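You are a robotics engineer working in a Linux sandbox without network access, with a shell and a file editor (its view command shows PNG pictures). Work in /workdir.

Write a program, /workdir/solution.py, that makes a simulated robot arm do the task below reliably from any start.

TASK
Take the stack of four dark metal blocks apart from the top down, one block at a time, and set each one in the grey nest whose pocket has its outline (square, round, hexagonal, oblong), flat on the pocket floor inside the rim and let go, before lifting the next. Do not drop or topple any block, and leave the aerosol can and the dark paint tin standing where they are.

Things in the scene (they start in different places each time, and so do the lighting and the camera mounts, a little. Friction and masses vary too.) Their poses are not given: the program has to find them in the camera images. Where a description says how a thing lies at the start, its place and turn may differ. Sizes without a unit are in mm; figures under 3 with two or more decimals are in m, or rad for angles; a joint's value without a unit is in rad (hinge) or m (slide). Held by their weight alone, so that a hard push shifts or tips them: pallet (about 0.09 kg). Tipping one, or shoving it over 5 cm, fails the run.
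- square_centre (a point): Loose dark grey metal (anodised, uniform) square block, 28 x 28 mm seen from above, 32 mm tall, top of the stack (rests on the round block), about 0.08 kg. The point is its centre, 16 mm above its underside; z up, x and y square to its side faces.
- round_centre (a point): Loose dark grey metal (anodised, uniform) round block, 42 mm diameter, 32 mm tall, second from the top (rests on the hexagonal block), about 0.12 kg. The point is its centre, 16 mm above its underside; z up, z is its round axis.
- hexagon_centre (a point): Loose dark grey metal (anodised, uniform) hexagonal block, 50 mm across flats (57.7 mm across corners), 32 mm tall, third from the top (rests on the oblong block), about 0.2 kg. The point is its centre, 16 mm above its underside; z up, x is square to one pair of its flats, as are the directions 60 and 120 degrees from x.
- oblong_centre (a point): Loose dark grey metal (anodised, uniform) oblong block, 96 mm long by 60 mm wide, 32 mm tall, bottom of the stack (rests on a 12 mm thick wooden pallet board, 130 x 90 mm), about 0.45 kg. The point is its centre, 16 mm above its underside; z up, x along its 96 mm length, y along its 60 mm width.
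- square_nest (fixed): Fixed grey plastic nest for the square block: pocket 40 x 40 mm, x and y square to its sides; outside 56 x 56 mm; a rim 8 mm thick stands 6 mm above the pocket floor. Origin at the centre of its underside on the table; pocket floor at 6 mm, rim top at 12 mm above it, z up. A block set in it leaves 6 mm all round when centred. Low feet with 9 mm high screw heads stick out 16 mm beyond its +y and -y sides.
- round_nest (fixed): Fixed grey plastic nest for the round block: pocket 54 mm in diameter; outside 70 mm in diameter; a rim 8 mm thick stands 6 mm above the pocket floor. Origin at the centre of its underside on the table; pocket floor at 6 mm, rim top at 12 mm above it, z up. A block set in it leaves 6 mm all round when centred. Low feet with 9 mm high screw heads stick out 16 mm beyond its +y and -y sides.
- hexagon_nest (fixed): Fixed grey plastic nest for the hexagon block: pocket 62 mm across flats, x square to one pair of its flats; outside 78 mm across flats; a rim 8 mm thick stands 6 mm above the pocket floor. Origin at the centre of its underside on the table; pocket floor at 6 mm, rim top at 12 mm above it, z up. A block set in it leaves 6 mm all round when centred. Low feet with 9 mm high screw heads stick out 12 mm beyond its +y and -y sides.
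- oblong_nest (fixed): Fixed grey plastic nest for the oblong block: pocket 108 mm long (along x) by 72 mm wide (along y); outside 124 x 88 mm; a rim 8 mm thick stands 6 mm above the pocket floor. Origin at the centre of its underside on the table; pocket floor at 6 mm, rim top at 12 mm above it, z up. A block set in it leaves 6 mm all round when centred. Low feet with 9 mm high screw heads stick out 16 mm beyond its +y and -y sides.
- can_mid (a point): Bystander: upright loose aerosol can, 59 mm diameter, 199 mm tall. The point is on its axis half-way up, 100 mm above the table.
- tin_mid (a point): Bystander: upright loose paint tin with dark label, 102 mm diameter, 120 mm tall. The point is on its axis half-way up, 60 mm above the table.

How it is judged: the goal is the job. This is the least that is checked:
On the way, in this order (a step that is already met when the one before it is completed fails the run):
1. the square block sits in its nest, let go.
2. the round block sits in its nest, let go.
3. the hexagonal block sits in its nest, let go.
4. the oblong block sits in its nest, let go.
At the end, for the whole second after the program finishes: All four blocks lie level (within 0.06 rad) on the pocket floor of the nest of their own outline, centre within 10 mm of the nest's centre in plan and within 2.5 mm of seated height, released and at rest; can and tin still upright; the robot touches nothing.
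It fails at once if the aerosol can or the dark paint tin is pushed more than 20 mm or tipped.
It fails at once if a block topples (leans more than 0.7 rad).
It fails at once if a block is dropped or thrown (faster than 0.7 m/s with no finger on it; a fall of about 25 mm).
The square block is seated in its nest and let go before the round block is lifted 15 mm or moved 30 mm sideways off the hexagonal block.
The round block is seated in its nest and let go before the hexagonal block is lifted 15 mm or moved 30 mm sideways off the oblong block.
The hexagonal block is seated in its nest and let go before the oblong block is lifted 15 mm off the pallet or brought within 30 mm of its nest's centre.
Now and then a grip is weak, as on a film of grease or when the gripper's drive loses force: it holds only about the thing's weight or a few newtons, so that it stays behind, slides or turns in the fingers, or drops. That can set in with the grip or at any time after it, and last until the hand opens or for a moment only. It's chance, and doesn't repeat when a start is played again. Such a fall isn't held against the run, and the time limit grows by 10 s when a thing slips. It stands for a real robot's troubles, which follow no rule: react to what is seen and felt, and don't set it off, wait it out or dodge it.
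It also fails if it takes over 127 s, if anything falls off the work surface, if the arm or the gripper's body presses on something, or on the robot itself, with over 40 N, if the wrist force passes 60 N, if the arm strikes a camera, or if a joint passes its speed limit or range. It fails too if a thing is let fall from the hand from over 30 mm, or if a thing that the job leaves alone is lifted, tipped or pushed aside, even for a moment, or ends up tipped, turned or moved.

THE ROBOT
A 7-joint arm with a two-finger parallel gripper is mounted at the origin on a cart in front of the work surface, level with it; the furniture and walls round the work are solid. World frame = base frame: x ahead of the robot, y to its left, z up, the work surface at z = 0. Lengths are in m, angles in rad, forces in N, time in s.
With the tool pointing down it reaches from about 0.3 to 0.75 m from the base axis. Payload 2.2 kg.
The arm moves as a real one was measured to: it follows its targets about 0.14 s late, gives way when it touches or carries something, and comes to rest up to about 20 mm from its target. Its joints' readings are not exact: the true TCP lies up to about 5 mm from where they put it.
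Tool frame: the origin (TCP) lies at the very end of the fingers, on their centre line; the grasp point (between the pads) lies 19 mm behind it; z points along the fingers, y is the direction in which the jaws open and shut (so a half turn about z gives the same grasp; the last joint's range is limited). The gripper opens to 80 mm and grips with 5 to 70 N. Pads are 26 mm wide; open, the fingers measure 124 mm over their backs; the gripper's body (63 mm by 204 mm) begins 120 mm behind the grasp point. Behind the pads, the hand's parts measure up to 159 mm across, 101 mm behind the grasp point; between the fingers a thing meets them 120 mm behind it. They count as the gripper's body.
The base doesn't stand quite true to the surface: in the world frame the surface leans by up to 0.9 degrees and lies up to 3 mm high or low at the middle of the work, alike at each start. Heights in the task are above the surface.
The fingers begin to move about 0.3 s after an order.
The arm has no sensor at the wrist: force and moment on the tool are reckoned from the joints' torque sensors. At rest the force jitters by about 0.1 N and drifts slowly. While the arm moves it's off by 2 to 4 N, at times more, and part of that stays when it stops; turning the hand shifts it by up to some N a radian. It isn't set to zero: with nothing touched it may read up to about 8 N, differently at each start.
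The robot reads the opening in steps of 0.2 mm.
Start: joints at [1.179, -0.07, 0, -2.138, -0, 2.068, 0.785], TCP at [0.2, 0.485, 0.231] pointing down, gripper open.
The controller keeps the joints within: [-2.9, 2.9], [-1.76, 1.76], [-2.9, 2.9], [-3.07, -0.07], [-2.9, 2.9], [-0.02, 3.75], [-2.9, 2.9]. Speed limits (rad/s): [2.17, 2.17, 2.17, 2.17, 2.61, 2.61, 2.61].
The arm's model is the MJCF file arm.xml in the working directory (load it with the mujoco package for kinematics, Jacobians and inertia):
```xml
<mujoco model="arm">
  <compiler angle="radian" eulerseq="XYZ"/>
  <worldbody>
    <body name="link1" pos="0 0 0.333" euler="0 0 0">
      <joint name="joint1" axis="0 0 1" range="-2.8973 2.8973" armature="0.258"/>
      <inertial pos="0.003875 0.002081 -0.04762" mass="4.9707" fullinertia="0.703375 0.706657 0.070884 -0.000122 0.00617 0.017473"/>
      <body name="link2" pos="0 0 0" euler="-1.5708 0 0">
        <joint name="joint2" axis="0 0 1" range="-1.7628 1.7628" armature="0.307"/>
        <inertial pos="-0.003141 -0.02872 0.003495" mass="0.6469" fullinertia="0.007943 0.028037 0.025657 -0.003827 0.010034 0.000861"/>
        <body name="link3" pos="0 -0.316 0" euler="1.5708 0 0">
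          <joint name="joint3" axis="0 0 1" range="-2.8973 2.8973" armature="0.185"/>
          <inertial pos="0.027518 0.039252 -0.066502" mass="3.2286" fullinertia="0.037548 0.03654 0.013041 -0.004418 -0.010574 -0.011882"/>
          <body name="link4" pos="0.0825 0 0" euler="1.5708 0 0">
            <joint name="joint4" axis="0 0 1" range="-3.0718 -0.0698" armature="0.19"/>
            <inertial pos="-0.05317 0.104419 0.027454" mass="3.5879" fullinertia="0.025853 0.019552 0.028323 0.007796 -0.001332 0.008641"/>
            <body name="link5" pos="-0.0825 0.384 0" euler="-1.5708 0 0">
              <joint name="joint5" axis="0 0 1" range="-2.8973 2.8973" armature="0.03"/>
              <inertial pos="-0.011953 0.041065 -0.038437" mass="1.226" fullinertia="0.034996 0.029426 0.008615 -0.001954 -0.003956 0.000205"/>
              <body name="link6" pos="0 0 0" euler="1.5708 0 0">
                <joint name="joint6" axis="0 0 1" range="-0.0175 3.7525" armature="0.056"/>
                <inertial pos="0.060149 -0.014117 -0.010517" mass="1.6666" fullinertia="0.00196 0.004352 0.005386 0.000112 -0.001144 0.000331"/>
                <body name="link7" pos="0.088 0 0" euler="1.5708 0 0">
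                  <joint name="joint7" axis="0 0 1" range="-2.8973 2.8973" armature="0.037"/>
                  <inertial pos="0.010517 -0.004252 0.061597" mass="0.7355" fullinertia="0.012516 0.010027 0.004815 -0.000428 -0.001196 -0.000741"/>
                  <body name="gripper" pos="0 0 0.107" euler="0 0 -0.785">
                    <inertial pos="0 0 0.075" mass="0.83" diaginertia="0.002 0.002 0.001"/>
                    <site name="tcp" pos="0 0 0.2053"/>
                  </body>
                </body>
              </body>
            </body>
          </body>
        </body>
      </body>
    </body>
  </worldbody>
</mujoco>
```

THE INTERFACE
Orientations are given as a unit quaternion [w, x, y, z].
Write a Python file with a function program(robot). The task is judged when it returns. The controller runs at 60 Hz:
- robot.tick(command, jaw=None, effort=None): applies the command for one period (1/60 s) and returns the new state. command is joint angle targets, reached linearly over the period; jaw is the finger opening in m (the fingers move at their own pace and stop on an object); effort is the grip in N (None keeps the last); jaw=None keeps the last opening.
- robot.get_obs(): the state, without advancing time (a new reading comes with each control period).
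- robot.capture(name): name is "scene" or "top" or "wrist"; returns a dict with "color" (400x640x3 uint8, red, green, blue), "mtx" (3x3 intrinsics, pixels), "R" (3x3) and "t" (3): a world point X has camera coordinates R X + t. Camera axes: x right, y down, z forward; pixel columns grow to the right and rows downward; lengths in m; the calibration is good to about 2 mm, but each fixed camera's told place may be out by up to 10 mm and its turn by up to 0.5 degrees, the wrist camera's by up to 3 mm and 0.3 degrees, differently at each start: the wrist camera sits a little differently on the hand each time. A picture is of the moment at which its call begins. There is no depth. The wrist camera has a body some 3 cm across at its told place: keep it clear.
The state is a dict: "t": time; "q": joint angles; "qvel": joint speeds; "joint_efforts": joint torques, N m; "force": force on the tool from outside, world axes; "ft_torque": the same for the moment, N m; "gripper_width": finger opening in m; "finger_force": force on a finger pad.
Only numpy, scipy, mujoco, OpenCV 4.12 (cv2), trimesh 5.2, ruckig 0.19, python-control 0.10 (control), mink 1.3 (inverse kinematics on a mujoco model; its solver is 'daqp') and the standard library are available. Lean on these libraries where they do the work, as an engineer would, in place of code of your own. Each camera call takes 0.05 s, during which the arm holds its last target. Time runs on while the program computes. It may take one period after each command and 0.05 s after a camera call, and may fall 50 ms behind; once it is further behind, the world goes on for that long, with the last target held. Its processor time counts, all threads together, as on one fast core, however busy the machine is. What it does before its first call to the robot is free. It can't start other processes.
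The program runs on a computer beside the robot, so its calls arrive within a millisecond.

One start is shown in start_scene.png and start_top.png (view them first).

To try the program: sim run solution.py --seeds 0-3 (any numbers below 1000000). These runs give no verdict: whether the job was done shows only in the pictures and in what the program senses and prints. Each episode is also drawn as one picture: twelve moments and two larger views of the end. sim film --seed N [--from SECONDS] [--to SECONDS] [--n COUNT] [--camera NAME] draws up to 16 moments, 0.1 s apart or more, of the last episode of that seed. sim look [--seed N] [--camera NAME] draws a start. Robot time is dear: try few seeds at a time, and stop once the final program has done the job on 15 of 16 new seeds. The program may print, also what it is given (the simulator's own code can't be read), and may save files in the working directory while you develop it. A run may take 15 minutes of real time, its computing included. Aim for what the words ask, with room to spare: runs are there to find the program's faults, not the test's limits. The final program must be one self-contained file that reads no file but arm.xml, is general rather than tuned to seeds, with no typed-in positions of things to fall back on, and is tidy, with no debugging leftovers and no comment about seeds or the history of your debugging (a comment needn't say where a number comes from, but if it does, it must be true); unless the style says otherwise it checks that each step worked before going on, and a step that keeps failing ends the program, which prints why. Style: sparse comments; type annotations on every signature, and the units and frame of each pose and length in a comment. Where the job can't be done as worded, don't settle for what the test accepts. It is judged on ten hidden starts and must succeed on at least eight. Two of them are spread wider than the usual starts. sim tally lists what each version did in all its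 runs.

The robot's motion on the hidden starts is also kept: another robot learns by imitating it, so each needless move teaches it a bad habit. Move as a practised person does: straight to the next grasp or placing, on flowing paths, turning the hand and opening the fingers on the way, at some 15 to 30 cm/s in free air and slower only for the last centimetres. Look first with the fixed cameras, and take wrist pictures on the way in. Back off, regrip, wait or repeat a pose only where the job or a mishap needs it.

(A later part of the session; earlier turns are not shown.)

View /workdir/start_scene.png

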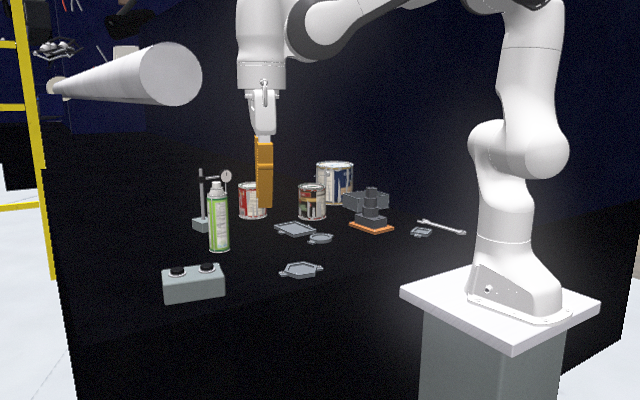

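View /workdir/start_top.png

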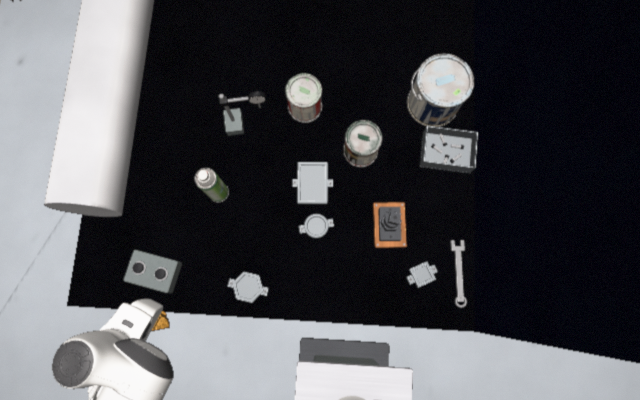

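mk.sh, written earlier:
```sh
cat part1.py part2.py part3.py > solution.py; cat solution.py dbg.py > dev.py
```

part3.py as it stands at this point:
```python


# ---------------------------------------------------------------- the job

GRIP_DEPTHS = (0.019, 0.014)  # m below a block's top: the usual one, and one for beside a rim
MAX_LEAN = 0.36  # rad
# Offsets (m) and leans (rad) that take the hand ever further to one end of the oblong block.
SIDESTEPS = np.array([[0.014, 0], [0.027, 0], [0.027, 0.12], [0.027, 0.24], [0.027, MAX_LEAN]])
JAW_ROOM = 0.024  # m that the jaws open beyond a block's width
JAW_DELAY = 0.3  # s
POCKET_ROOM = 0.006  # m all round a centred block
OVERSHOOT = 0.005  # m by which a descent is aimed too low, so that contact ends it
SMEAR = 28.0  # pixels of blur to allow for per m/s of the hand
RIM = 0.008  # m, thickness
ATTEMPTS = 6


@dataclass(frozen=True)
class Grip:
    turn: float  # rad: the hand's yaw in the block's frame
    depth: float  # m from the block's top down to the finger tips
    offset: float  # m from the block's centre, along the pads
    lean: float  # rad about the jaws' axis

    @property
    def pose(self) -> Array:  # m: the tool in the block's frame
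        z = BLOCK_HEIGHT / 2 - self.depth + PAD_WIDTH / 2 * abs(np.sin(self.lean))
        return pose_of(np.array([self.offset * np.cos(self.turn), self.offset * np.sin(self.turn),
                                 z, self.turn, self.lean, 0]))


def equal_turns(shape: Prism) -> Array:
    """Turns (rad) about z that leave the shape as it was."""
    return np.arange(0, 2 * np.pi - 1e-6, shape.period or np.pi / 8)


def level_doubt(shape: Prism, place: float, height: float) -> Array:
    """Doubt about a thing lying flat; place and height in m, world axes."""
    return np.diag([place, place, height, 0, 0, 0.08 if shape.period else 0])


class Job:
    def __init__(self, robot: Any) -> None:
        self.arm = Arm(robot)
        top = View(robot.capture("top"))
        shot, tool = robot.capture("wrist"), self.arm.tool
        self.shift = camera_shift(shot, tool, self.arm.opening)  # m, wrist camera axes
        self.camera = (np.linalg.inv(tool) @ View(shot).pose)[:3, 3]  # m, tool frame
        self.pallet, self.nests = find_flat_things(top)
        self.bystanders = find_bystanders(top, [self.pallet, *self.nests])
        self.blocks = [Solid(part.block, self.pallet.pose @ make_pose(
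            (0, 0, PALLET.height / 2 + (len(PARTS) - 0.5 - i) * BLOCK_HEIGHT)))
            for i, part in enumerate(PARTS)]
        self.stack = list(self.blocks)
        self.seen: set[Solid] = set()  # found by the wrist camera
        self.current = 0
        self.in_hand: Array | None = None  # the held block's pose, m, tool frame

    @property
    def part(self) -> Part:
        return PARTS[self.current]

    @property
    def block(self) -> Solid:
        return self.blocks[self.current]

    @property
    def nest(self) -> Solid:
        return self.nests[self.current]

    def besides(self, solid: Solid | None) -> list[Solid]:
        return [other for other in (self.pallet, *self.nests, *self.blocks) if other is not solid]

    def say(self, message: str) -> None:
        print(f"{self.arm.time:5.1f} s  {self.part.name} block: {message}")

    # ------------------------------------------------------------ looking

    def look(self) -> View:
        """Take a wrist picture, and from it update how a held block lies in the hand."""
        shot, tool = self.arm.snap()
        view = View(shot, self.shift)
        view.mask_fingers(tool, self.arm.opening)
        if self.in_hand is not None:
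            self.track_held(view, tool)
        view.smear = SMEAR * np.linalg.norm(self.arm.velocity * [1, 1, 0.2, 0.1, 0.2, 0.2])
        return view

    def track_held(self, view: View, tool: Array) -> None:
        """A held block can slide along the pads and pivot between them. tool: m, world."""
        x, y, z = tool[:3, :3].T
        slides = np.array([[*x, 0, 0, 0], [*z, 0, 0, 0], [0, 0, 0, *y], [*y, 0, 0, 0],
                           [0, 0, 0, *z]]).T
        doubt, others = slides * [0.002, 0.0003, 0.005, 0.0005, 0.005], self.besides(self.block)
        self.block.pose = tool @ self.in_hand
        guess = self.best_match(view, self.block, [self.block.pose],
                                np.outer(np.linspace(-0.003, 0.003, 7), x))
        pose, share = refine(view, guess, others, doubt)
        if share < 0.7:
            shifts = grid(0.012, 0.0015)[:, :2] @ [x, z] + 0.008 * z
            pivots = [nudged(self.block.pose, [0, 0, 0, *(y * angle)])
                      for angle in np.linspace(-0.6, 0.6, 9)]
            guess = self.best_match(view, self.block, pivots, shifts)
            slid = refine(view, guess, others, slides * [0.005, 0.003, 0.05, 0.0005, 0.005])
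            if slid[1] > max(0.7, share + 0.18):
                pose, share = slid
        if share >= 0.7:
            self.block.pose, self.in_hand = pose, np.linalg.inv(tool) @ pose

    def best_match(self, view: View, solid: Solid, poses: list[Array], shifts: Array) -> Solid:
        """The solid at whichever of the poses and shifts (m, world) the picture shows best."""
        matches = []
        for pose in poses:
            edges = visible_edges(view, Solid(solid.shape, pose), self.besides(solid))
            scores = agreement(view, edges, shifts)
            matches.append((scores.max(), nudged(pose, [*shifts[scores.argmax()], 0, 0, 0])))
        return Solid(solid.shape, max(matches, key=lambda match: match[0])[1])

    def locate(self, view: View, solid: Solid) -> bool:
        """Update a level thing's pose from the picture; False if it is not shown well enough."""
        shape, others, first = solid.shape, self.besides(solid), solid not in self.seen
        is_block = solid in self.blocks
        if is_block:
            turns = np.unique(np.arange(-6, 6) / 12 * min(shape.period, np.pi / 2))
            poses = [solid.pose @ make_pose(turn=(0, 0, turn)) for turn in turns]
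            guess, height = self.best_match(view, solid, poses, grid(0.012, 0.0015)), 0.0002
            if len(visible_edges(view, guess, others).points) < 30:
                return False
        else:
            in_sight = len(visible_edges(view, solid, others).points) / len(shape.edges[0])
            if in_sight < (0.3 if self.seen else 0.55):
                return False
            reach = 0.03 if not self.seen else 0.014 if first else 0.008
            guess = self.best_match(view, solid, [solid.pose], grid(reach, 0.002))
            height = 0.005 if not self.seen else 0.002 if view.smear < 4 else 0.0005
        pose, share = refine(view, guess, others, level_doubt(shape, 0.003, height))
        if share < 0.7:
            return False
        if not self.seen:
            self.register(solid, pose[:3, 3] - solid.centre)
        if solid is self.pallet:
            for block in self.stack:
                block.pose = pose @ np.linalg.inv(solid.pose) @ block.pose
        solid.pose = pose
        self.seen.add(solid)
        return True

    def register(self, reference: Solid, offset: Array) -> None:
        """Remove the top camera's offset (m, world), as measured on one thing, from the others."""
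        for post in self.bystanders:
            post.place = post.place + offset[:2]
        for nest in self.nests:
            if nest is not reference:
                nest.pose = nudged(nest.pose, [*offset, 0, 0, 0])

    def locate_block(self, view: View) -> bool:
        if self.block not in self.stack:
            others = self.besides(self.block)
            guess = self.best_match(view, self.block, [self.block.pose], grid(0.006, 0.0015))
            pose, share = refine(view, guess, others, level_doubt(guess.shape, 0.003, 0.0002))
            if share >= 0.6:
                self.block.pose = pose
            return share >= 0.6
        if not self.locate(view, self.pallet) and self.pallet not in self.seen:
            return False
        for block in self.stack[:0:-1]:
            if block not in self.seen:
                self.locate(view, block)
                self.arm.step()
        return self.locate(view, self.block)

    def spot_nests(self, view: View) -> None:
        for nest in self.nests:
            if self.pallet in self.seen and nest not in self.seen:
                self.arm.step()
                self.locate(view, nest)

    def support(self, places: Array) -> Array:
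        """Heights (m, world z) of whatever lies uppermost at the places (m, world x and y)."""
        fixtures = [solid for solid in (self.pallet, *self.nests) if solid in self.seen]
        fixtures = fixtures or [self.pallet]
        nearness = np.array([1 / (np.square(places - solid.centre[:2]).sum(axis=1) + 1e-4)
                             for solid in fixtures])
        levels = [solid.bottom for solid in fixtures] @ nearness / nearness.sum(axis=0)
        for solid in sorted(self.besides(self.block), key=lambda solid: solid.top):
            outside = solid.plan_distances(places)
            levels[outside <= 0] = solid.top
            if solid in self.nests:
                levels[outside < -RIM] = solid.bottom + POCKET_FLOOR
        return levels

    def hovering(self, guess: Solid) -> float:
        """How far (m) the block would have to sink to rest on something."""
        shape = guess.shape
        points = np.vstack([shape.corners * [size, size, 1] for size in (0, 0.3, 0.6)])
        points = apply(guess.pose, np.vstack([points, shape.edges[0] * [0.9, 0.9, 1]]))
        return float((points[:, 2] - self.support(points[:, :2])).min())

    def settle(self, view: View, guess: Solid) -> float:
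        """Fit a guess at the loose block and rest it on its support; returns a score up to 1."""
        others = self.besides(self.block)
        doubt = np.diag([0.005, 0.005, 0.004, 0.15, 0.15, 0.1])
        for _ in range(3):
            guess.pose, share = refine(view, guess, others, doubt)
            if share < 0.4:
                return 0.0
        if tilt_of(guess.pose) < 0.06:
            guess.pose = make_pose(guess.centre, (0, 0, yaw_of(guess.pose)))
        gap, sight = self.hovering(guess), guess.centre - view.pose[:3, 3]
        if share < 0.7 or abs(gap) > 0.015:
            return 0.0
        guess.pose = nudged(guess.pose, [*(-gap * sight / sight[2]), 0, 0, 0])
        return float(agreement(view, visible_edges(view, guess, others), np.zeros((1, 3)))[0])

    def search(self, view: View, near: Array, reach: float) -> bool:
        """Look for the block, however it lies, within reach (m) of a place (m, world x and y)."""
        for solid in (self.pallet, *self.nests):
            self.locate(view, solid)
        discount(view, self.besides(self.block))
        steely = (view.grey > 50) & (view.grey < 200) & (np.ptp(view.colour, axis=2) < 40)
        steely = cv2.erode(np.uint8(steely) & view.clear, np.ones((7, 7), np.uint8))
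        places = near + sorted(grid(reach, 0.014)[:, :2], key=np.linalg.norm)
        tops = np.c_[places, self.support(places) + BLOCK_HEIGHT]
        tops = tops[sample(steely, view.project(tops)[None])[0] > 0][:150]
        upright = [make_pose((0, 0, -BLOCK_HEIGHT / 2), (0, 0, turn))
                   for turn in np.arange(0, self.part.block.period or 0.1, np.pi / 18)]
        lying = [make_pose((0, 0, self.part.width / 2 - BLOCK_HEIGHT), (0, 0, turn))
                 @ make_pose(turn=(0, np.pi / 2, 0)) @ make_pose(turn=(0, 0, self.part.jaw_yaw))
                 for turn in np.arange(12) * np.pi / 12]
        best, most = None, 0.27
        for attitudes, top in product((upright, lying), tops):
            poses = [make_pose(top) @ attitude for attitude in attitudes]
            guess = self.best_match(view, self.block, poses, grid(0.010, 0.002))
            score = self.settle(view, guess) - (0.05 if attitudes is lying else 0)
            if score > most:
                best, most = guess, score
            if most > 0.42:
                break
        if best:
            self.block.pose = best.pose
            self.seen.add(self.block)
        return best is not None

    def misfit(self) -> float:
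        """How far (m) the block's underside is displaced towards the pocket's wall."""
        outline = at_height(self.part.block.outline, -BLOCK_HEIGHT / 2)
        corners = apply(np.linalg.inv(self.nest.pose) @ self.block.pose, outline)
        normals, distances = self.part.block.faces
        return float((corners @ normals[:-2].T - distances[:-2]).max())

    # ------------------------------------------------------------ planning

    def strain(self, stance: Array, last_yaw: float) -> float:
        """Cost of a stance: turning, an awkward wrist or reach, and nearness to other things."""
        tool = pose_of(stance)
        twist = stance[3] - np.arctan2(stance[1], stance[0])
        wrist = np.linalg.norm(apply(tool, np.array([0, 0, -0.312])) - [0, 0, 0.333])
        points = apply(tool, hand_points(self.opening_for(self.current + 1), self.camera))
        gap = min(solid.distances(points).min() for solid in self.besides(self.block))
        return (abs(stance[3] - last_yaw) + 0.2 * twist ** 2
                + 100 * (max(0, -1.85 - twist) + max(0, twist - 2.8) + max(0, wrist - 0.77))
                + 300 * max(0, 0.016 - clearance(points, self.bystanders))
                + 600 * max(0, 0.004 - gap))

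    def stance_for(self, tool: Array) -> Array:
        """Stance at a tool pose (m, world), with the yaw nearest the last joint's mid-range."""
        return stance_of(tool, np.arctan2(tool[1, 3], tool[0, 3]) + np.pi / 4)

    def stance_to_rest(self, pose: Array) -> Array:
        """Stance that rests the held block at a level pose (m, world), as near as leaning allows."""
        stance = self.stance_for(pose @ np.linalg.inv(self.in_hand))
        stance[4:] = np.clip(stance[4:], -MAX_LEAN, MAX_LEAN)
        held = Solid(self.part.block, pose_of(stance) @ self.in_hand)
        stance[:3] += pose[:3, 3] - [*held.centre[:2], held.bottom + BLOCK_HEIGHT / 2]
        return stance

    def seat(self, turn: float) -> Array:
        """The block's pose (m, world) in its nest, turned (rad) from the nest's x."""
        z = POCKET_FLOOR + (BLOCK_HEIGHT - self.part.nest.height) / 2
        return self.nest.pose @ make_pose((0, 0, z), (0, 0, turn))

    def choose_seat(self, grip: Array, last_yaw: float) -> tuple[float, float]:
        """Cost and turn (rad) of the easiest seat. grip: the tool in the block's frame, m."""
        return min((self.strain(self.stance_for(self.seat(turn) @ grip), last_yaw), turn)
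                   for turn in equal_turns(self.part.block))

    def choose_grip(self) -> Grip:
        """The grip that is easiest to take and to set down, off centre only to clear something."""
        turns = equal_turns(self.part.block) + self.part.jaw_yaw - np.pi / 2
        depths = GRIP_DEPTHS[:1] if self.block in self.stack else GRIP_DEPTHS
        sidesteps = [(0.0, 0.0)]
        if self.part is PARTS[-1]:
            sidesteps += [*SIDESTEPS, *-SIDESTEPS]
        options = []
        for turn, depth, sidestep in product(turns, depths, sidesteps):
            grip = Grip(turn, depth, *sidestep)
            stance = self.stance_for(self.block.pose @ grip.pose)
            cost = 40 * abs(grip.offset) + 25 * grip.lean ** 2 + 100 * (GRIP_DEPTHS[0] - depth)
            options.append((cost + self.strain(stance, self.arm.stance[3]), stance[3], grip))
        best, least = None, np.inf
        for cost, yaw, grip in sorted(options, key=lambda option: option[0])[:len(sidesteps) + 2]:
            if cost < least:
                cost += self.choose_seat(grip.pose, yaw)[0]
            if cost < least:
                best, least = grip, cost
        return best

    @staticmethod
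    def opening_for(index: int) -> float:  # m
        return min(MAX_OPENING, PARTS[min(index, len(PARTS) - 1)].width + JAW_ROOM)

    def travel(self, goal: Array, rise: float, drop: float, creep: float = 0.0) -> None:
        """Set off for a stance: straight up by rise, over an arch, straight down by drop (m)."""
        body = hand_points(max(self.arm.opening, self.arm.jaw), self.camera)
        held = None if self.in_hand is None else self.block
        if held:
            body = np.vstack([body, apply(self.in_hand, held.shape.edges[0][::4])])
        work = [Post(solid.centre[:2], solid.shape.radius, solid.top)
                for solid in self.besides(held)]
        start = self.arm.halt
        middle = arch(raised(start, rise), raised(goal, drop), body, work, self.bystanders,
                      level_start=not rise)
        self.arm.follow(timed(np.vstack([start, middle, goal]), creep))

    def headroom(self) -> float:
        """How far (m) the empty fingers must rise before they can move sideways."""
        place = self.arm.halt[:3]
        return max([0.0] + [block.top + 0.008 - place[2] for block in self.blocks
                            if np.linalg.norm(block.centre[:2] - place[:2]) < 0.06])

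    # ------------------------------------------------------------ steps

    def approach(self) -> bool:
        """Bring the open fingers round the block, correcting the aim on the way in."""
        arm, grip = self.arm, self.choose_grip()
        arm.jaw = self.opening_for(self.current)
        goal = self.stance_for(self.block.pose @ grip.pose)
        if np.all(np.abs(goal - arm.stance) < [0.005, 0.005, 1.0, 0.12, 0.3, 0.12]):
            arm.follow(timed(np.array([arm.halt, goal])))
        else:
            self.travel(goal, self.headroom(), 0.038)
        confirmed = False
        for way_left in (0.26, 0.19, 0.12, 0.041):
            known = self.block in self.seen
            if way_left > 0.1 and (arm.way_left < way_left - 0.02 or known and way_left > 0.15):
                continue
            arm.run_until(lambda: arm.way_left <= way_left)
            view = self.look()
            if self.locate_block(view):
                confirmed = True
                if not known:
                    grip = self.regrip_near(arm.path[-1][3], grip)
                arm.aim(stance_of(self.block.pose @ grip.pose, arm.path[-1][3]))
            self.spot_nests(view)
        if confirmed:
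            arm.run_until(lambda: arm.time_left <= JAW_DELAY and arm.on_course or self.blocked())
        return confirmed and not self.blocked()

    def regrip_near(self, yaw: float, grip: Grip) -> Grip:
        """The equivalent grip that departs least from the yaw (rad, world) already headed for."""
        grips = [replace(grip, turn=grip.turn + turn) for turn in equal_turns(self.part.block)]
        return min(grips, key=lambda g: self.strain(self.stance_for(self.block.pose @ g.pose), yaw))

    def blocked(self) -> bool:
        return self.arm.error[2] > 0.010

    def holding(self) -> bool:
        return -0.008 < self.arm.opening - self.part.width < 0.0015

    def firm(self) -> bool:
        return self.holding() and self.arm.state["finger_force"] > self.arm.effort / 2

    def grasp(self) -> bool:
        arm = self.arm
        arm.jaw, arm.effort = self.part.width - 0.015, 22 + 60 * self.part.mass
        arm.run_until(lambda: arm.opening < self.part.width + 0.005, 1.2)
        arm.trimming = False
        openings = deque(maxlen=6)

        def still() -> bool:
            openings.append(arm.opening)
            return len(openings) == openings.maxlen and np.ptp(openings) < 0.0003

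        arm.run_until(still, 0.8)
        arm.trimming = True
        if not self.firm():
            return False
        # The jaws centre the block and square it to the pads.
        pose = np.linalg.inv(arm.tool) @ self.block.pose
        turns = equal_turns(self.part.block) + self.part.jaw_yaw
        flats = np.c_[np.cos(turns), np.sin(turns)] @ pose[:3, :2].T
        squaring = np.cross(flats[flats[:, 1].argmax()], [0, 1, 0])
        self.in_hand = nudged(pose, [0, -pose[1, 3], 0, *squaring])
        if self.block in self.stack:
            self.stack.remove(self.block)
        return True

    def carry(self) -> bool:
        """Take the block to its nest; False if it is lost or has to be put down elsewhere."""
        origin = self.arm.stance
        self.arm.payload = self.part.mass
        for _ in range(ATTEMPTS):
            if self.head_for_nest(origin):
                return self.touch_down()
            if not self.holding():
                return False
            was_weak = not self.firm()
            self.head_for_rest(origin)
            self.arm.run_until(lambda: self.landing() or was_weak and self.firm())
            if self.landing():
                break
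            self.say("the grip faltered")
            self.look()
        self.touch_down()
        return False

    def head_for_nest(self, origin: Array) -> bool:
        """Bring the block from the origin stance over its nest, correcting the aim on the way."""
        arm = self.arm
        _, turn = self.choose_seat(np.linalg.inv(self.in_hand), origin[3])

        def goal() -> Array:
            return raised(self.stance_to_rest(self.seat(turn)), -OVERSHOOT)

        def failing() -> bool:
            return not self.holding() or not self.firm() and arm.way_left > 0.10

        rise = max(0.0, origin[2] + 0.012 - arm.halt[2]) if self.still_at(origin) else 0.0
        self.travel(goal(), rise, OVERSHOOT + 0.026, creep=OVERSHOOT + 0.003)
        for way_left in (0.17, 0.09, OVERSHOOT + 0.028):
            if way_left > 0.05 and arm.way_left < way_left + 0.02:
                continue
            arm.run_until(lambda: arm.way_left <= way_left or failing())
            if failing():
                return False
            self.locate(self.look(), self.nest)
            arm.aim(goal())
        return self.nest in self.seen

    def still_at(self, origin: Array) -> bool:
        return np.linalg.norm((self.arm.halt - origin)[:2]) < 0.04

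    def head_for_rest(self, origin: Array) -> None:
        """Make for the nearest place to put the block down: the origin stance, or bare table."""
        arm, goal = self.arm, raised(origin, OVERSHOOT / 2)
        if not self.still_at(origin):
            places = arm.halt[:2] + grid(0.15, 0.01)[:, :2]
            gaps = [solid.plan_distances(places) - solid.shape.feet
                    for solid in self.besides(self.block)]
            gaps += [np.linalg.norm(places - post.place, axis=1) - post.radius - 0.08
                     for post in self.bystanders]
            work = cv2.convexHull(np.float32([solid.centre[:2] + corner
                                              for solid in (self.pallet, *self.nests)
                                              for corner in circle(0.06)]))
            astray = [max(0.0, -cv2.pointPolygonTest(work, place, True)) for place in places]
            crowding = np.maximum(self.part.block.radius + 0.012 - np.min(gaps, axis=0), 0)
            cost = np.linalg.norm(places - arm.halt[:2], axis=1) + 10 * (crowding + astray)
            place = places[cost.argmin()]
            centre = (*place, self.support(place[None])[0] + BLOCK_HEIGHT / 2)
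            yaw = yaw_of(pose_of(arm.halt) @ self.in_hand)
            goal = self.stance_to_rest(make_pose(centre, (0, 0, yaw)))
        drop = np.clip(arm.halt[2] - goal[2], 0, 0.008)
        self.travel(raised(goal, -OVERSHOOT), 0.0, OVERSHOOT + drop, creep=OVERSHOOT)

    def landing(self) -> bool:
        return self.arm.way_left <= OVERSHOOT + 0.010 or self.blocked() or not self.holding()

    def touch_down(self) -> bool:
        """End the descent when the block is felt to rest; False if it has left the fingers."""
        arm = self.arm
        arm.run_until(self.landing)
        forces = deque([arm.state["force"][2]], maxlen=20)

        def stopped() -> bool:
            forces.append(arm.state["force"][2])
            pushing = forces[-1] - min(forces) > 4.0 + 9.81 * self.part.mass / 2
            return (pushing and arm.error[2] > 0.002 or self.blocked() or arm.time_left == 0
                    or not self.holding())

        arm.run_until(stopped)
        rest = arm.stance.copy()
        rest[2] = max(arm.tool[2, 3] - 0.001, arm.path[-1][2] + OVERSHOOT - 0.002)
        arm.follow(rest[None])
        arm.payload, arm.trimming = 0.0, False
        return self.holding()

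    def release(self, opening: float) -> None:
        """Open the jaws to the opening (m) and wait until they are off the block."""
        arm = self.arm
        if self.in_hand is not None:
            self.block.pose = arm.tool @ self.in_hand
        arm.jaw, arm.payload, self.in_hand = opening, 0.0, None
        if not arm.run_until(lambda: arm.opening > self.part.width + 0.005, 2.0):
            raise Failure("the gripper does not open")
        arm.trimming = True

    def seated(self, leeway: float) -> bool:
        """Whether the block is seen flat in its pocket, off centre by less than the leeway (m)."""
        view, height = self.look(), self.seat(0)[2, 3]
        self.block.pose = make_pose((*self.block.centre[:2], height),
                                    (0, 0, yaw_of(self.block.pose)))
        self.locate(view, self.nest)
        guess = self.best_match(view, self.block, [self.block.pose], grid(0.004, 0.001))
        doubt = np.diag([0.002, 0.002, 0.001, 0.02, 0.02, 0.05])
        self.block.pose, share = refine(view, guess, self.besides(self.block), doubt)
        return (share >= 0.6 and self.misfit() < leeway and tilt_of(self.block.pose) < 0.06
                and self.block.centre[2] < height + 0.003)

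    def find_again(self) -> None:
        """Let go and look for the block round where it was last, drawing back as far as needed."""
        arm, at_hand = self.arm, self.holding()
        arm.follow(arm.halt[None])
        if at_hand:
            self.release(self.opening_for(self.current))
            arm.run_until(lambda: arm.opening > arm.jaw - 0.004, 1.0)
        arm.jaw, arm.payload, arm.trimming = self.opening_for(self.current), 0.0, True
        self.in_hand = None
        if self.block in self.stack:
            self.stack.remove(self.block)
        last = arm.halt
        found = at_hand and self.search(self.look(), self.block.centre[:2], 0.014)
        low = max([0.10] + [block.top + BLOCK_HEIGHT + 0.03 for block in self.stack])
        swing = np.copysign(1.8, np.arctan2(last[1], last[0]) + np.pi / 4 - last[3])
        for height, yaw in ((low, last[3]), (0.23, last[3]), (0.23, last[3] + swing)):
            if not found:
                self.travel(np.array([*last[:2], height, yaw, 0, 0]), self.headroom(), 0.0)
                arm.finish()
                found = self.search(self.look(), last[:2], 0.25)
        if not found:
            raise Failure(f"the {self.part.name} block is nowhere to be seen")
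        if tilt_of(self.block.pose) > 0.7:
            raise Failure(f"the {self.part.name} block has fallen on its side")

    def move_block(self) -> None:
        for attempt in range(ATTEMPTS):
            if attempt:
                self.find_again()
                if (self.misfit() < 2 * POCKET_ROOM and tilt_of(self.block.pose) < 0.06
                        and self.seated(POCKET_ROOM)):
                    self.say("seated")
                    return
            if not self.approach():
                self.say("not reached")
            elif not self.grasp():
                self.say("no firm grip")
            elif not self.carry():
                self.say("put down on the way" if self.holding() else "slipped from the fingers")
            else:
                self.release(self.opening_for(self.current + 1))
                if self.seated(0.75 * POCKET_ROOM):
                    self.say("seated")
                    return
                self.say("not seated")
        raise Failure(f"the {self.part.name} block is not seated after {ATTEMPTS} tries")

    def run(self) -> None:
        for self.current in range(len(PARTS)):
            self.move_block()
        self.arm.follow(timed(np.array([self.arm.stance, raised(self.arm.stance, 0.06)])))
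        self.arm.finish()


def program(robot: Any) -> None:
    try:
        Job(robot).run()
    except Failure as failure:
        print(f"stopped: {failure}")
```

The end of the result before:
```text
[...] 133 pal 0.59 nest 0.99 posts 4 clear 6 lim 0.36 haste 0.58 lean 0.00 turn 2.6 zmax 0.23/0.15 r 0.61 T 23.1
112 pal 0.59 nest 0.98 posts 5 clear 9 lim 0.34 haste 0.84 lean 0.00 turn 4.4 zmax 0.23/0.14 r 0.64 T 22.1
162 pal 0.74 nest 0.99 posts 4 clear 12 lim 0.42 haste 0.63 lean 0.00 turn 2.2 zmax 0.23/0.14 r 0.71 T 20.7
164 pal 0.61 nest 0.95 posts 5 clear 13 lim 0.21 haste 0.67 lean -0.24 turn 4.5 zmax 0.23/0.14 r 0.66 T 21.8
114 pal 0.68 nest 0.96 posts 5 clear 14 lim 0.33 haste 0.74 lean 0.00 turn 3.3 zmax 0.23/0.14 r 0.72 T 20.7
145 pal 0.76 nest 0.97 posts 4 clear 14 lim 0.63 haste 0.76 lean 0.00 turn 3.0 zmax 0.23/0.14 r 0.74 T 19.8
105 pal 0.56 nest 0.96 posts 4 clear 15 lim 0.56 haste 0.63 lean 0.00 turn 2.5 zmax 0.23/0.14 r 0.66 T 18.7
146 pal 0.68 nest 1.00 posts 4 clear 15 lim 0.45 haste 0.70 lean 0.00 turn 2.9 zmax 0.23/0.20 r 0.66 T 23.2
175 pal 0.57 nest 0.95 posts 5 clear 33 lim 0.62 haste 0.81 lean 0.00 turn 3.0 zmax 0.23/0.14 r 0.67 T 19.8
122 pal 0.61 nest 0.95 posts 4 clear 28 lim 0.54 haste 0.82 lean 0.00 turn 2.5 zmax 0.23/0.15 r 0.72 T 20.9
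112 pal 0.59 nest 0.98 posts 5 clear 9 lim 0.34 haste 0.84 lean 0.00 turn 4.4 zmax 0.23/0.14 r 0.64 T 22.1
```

```bash
cd /workdir; sed -e 's/^with Pool.*/for n in (148,172,137,121,133,112):f(n)\nsys.exit()/' -e 's/j.run();/j.run();k=int(np.argmin(r.C));P=apply(pose_of(r.S[k]),hand_points(.06,j.camera));print(n,k\/60,r.S[k],r.S[k-20],r.S[k+20],[(b.place,b.top) for b in j.bystanders if clearance(P,[b])<.012],hand_points(.06,j.camera)[np.argmin([clearance(p[None],j.bystanders) for p in P])]);/' t6.py > t7.py; python t7.py
```

```text
148 6.45 [ 0.57  0.37  0.01  0.35 -0.    0.  ] [ 0.57  0.37  0.02  0.35 -0.    0.  ] [ 0.57  0.37  0.03  0.35 -0.    0.  ] [(array([0.68, 0.39]), 0.199)] [ 0.1   0.03 -0.17]
172 5.75 [ 0.64  0.28  0.03  1.46  0.   -0.  ] [ 0.64  0.28  0.01  1.46  0.   -0.  ] [ 0.62  0.24  0.08  1.39  0.   -0.  ] [(array([0.62, 0.38]), 0.199)] [ 0.1  -0.01 -0.17]
137 16.083333333333332 [ 0.65  0.2   0.06 -0.64  0.    0.  ] [ 0.65  0.21  0.02 -0.67  0.    0.  ] [ 0.62  0.13  0.09 -0.47  0.    0.  ] [(array([0.66, 0.32]), 0.199)] [-0.03 -0.1  -0.14]
121 13.183333333333334 [ 0.52  0.36  0.01 -0.4   0.    0.  ] [ 0.52  0.36  0.02 -0.4   0.    0.  ] [ 0.52  0.36  0.04 -0.4   0.    0.  ] [(array([0.61, 0.41]), 0.199)] [ 0.03 -0.08 -0.17]
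133 6.7 [ 0.54  0.29  0.01  1.74 -0.    0.  ] [ 0.54  0.29  0.02  1.74 -0.    0.  ] [ 0.54  0.29  0.03  1.74 -0.    0.  ] [(array([0.59, 0.4 ]), 0.199)] [ 0.1   0.03 -0.17]
112 16.966666666666665 [ 0.59  0.26  0.01  1.43  0.   -0.  ] [ 0.59  0.26  0.02  1.43  0.   -0.  ] [ 0.59  0.27  0.03  1.43  0.   -0.  ] [(array([0.66, 0.33]), 0.199)] [ 0.06  0.03 -0.17]
```

```bash
cd /workdir; sed -i 's/max(0, -1.85 - twist) + max(0, twist - 2.8)/max(0, -1.95 - twist) + max(0, twist - 3.5)/; s/+ 300 \* max(0, 0.016/+ 800 * max(0, 0.016/' part3.py; sh mk.sh; OMP_NUM_THREADS=1 OPENBLAS_NUM_THREADS=1 python t6.py > o.txt; sort -n -k9 o.txt | head -8; echo; sort -n -k11 o.txt | head -4;echo; sort -n -k17 o.txt | tail -8; grep FAIL o.txt; grep -v 'lean -\?0.00' o.txt
```

```text
172 pal 0.71 nest 0.97 posts 5 clear 0 lim 0.47 haste 0.75 lean 0.00 turn 2.7 zmax 0.23/0.14 r 0.70 T 19.7
162 pal 0.74 nest 0.99 posts 4 clear 12 lim 0.42 haste 0.63 lean 0.00 turn 2.2 zmax 0.23/0.14 r 0.71 T 20.7
114 pal 0.68 nest 0.96 posts 5 clear 14 lim 0.33 haste 0.74 lean 0.00 turn 3.3 zmax 0.23/0.14 r 0.72 T 20.7
145 pal 0.76 nest 0.97 posts 4 clear 14 lim 0.63 haste 0.76 lean 0.00 turn 3.0 zmax 0.23/0.14 r 0.74 T 19.8
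105 pal 0.56 nest 0.96 posts 4 clear 15 lim 0.56 haste 0.63 lean 0.00 turn 2.5 zmax 0.23/0.14 r 0.66 T 18.7
146 pal 0.68 nest 1.00 posts 4 clear 15 lim 0.45 haste 0.70 lean 0.00 turn 2.9 zmax 0.23/0.20 r 0.66 T 23.2
163 pal 0.67 nest 0.98 posts 5 clear 15 lim 0.41 haste 0.62 lean 0.00 turn 2.6 zmax 0.23/0.15 r 0.71 T 21.7
173 pal 0.79 nest 0.99 posts 4 clear 16 lim 0.60 haste 0.67 lean 0.00 turn 1.9 zmax 0.23/0.14 r 0.65 T 19.6

137 pal 0.47 nest 0.95 posts 4 clear 42 lim 0.09 haste 0.74 lean 0.00 turn 5.2 zmax 0.23/0.15 r 0.70 T 22.6
164 pal 0.61 nest 0.95 posts 5 clear 18 lim 0.21 haste 0.75 lean -0.36 turn 4.5 zmax 0.23/0.14 r 0.66 T 22.6
133 pal 0.59 nest 0.99 posts 4 clear 22 lim 0.23 haste 0.76 lean 0.00 turn 5.6 zmax 0.23/0.15 r 0.61 T 23.5
117 pal 0.68 nest 0.97 posts 4 clear 31 lim 0.26 haste 0.58 lean 0.00 turn 1.9 zmax 0.23/0.15 r 0.58 T 22.1

166 pal 0.71 nest 0.98 posts 4 clear 110 lim 0.43 haste 0.74 lean 0.00 turn 4.1 zmax 0.23/0.14 r 0.56 T 20.3
164 pal 0.61 nest 0.95 posts 5 clear 18 lim 0.21 haste 0.75 lean -0.36 turn 4.5 zmax 0.23/0.14 r 0.66 T 22.6
176 pal 0.73 nest 0.96 posts 4 clear 17 lim 0.44 haste 0.78 lean -0.12 turn 4.9 zmax 0.23/0.14 r 0.68 T 21.4
137 pal 0.47 nest 0.95 posts 4 clear 42 lim 0.09 haste 0.74 lean 0.00 turn 5.2 zmax 0.23/0.15 r 0.70 T 22.6
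112 pal 0.59 nest 0.98 posts 5 clear 24 lim 0.34 haste 0.85 lean 0.00 turn 5.4 zmax 0.23/0.14 r 0.64 T 22.8
133 pal 0.59 nest 0.99 posts 4 clear 22 lim 0.23 haste 0.76 lean 0.00 turn 5.6 zmax 0.23/0.15 r 0.61 T 23.5
148 pal 0.59 nest 0.97 posts 6 clear 35 lim 0.37 haste 0.75 lean 0.00 turn 6.1 zmax 0.23/0.16 r 0.68 T 21.3
121 pal 0.81 nest 0.99 posts 3 clear 28 lim 0.44 haste 0.85 lean 0.00 turn 9.2 zmax 0.23/0.14 r 0.65 T 20.8
164 pal 0.61 nest 0.95 posts 5 clear 18 lim 0.21 haste 0.75 lean -0.36 turn 4.5 zmax 0.23/0.14 r 0.66 T 22.6
176 pal 0.73 nest 0.96 posts 4 clear 17 lim 0.44 haste 0.78 lean -0.12 turn 4.9 zmax 0.23/0.14 r 0.68 T 21.4
```

```bash
cd /workdir; python - <<'E'
def rep(s,a,b):
    assert a in s,a
    return s.replace(a,b)
s=open('part3.py').read()
a=s.index("# Offsets (m) and leans");b=s.index("JAW_ROOM =")
s=s[:a]+'''# Offsets along the pads (m) and leans (rad) that take the hand ever further from a bystander.
LONG_SIDESTEPS = np.array([[0.014, 0], [0.027, 0], [0.027, 0.12], [0.027, 0.22], [0.027, 0.3]])
SHORT_SIDESTEPS = np.array([[0, 0.13], [0, 0.24]])
'''+s[b:]
s=rep(s,'''        sidesteps = [(0.0, 0.0)]
        if self.part is PARTS[-1]:
            sidesteps += [*SIDESTEPS, *-SIDESTEPS]
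''','''        ladder = LONG_SIDESTEPS if self.part.name == "oblong" else SHORT_SIDESTEPS
        sidesteps = [(0.0, 0.0)] + ([*ladder, *-ladder] if self.part.block.period else [])
''')
s=rep(s,"25 * grip.lean ** 2","12 * abs(grip.lean)")
s=rep(s,"off centre only to clear something","sidestepping only to clear something")
a=s.index("        best, least = None");b=s.index("    @staticmethod\n    def opening_for")
s=s[:a]+'''        best, least = None, np.inf
        for cost, yaw, grip in sorted(options, key=lambda option: option[0])[:3 * len(sidesteps)]:
            if cost < least:
                cost += self.choose_seat(grip.pose, yaw)[0]
            if cost < least:
                best, least = grip, cost
        return best

'''+s[b:]
open('part3.py','w').write(s)
E
sh mk.sh; OMP_NUM_THREADS=1 OPENBLAS_NUM_THREADS=1 python t6.py > o.txt; sort -n -k9 o.txt | head -4; echo; sort -n -k13 o.txt | tail -3;echo; sort -n -k17 o.txt | tail -4; grep FAIL o.txt;echo; grep -v 'lean -\?0.00' o.txt; for s in 148 164 172 121 146 102; do sim run dev.py --seeds $s | grep -v 'drawn\|^1 run'; done
```

```text
114 pal 0.68 nest 0.96 posts 5 clear 14 lim 0.33 haste 0.74 lean 0.00 turn 3.3 zmax 0.23/0.14 r 0.72 T 20.7
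105 pal 0.56 nest 0.96 posts 4 clear 15 lim 0.56 haste 0.63 lean 0.00 turn 2.5 zmax 0.23/0.14 r 0.66 T 18.7
146 pal 0.68 nest 1.00 posts 4 clear 15 lim 0.45 haste 0.70 lean 0.00 turn 2.9 zmax 0.23/0.20 r 0.66 T 23.2
163 pal 0.67 nest 0.98 posts 5 clear 15 lim 0.41 haste 0.62 lean 0.00 turn 2.6 zmax 0.23/0.15 r 0.71 T 21.7

141 pal 0.53 nest 0.97 posts 4 clear 30 lim 0.40 haste 0.81 lean 0.00 turn 3.0 zmax 0.23/0.14 r 0.65 T 19.9
175 pal 0.57 nest 0.95 posts 5 clear 33 lim 0.62 haste 0.81 lean 0.00 turn 3.0 zmax 0.23/0.14 r 0.67 T 19.8
122 pal 0.61 nest 0.95 posts 4 clear 28 lim 0.54 haste 0.82 lean 0.00 turn 2.5 zmax 0.23/0.15 r 0.72 T 20.9

142 pal 0.61 nest 0.95 posts 3 clear 20 lim 0.27 haste 0.50 lean 0.00 turn 3.8 zmax 0.23/0.14 r 0.64 T 21.5
166 pal 0.71 nest 0.98 posts 4 clear 110 lim 0.43 haste 0.74 lean 0.00 turn 4.1 zmax 0.23/0.14 r 0.56 T 20.3
164 pal 0.61 nest 0.95 posts 5 clear 18 lim 0.21 haste 0.68 lean -0.30 turn 4.5 zmax 0.23/0.14 r 0.66 T 22.1
176 pal 0.73 nest 0.96 posts 4 clear 17 lim 0.44 haste 0.78 lean -0.12 turn 4.9 zmax 0.23/0.14 r 0.68 T 21.4

112 pal 0.59 nest 0.98 posts 5 clear 20 lim 0.34 haste 0.53 lean -0.24 turn 2.8 zmax 0.23/0.14 r 0.64 T 22.9
121 pal 0.81 nest 0.99 posts 3 clear 24 lim 0.44 haste 0.47 lean -0.13 turn 2.7 zmax 0.23/0.14 r 0.65 T 19.1
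133 pal 0.59 nest 0.99 posts 4 clear 18 lim 0.36 haste 0.58 lean -0.13 turn 2.6 zmax 0.23/0.15 r 0.61 T 24.6
137 pal 0.47 nest 0.95 posts 4 clear 19 lim 0.44 haste 0.58 lean 0.13 turn 3.2 zmax 0.23/0.15 r 0.70 T 23.2
145 pal 0.76 nest 0.97 posts 4 clear 16 lim 0.55 haste 0.76 lean -0.13 turn 3.0 zmax 0.23/0.15 r 0.74 T 20.9
148 pal 0.59 nest 0.97 posts 6 clear 19 lim 0.37 haste 0.63 lean -0.24 turn 2.5 zmax 0.23/0.15 r 0.68 T 23.6
162 pal 0.74 nest 0.99 posts 4 clear 30 lim 0.42 haste 0.49 lean -0.13 turn 2.2 zmax 0.23/0.14 r 0.71 T 21.2
164 pal 0.61 nest 0.95 posts 5 clear 18 lim 0.21 haste 0.68 lean -0.30 turn 4.5 zmax 0.23/0.14 r 0.66 T 22.1
172 pal 0.71 nest 0.97 posts 5 clear 17 lim 0.47 haste 0.75 lean -0.24 turn 2.7 zmax 0.23/0.15 r 0.70 T 21.5
176 pal 0.73 nest 0.96 posts 4 clear 17 lim 0.44 haste 0.78 lean -0.12 turn 4.9 zmax 0.23/0.14 r 0.68 T 21.4
seed 148: ran (26.85 s, 0.15 s of it while the program computed)
  peaks (forces smoothed over 0.04 s; joint_speed as a share of its limit): {'wrist_N': 8.31, 'joint_speed': 0.47}
  printed:
          [ 3.5 -0.9]      misfit 1.1 proud -2.2/-0.4 tilt 0.015   9.0 s  square block: seated
          [ 0.9 -0. ]      misfit 1.0 proud -0.8/-0.7 tilt 0.003  15.3 s  round block: seated
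          [-0.1 -0.3]      misfit 0.5 proud -0.6/-1.4 tilt 0.010  20.2 s  hexagon block: seated
          [-0.3  0.5]      misfit 0.7 proud -0.2/-0.2 tilt 0.002  24.7 s  oblong block: seated
    maxerr [5.  5.  4.8] log 3a464e
seed 164: ran (25.43 s, 0.13 s of it while the program computed)
  peaks (forces smoothed over 0.04 s; joint_speed as a share of its limit): {'wrist_N': 7.47, 'joint_speed': 0.47}
  printed:
          [0.  1.1]      misfit 1.2 proud -0.9/-0.6 tilt 0.004   6.9 s  square block: seated
          [0.1 0.5]      misfit 0.6 proud -2.6/-0.2 tilt 0.010  12.4 s  round block: seated
          [-0.3 -1.4]      misfit 1.2 proud -3.2/-0.2 tilt 0.016  17.2 s  hexagon block: seated
          [5.3 0.8]      misfit 1.1 proud -3.2/1.7 tilt 0.049  23.3 s  oblong block: seated
    maxerr [5.1 5.4 5. ] log 4bb04b
seed 172: ran (26.64 s, 0.14 s of it while the program computed)
  peaks (forces smoothed over 0.04 s; joint_speed as a share of its limit): {'wrist_N': 8.43, 'joint_speed': 0.4}
  printed:
      5.0 s  square block: put down on the way
          search True 1 [(0.47, 0.0)] [516.4  24.5 120.3]
          [ 4.  -0.2]      misfit 0.4 proud -1.7/-0.2 tilt 0.009   9.5 s  square block: seated
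          [-0.4 -0.4]      misfit 0.6 proud 0.7/-0.9 tilt 0.001  14.7 s  round block: seated
          [0.8 1.6]      misfit 1.6 proud -0.5/0.2 tilt 0.018  19.3 s  hexagon block: seated
          [ 0.4 -1. ]      misfit 1.0 proud -1.0/-0.5 tilt 0.010  24.5 s  oblong block: seated
    maxerr [3.8 6.3 5.1] log 306b1d
seed 121: ran (22.62 s, 0.12 s of it while the program computed)
  peaks (forces smoothed over 0.04 s; joint_speed as a share of its limit): {'wrist_N': 10.81, 'joint_speed': 0.59}
  printed:
          [0.  1.5]      misfit 1.4 proud -1.3/-0.4 tilt 0.019   5.3 s  square block: seated
          [-0.9  0.5]      misfit 1.1 proud -0.4/-0.8 tilt 0.004  10.2 s  round block: seated
          [ 2.2 -1.3]      misfit 1.3 proud -0.9/-0.9 tilt 0.004  15.4 s  hexagon block: seated
          [0.6 1.2]      misfit 1.5 proud 0.1/-0.8 tilt 0.008  20.5 s  oblong block: seated
    maxerr [4.8 6.9 5.1] log b84371
seed 146: ran (26.27 s, 0.11 s of it while the program computed)
  peaks (forces smoothed over 0.04 s; joint_speed as a share of its limit): {'wrist_N': 7.47, 'joint_speed': 0.54}
  printed:
          [ 0.2 -0.5]      misfit 0.5 proud -1.1/-1.0 tilt 0.017   6.4 s  square block: seated
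          [ 0.3 -0.4]      misfit 0.6 proud -1.6/-1.1 tilt 0.006  11.5 s  round block: seated
          [ 1.  -0.1]      misfit 0.9 proud -0.5/-0.3 tilt 0.012  17.6 s  hexagon block: seated
          [ 0.8 -0.6]      misfit 0.6 proud 0.2/-0.6 tilt 0.009  24.1 s  oblong block: seated
    maxerr [5.6 5.7 5.7] log 2c3bc9
seed 102: ran (26.77 s, 0.12 s of it while the program computed)
  peaks (forces smoothed over 0.04 s; joint_speed as a share of its limit): {'wrist_N': 6.57, 'joint_speed': 0.5}
  printed:
          [ 0.6 -1.1]      misfit 1.1 proud -1.8/0.6 tilt 0.032   6.8 s  square block: seated
          [ 0.7 -0.6]      misfit 1.1 proud -1.8/-0.4 tilt 0.013  12.2 s  round block: seated
          [ 0.1 -0.1]      misfit 0.3 proud -1.3/0.2 tilt 0.017  18.6 s  hexagon block: seated
          [ 0.8 -1.1]      misfit 1.1 proud -0.9/-0.9 tilt 0.009  24.6 s  oblong block: seated
    maxerr [3.5 5.5 4.7] log 9da810
```

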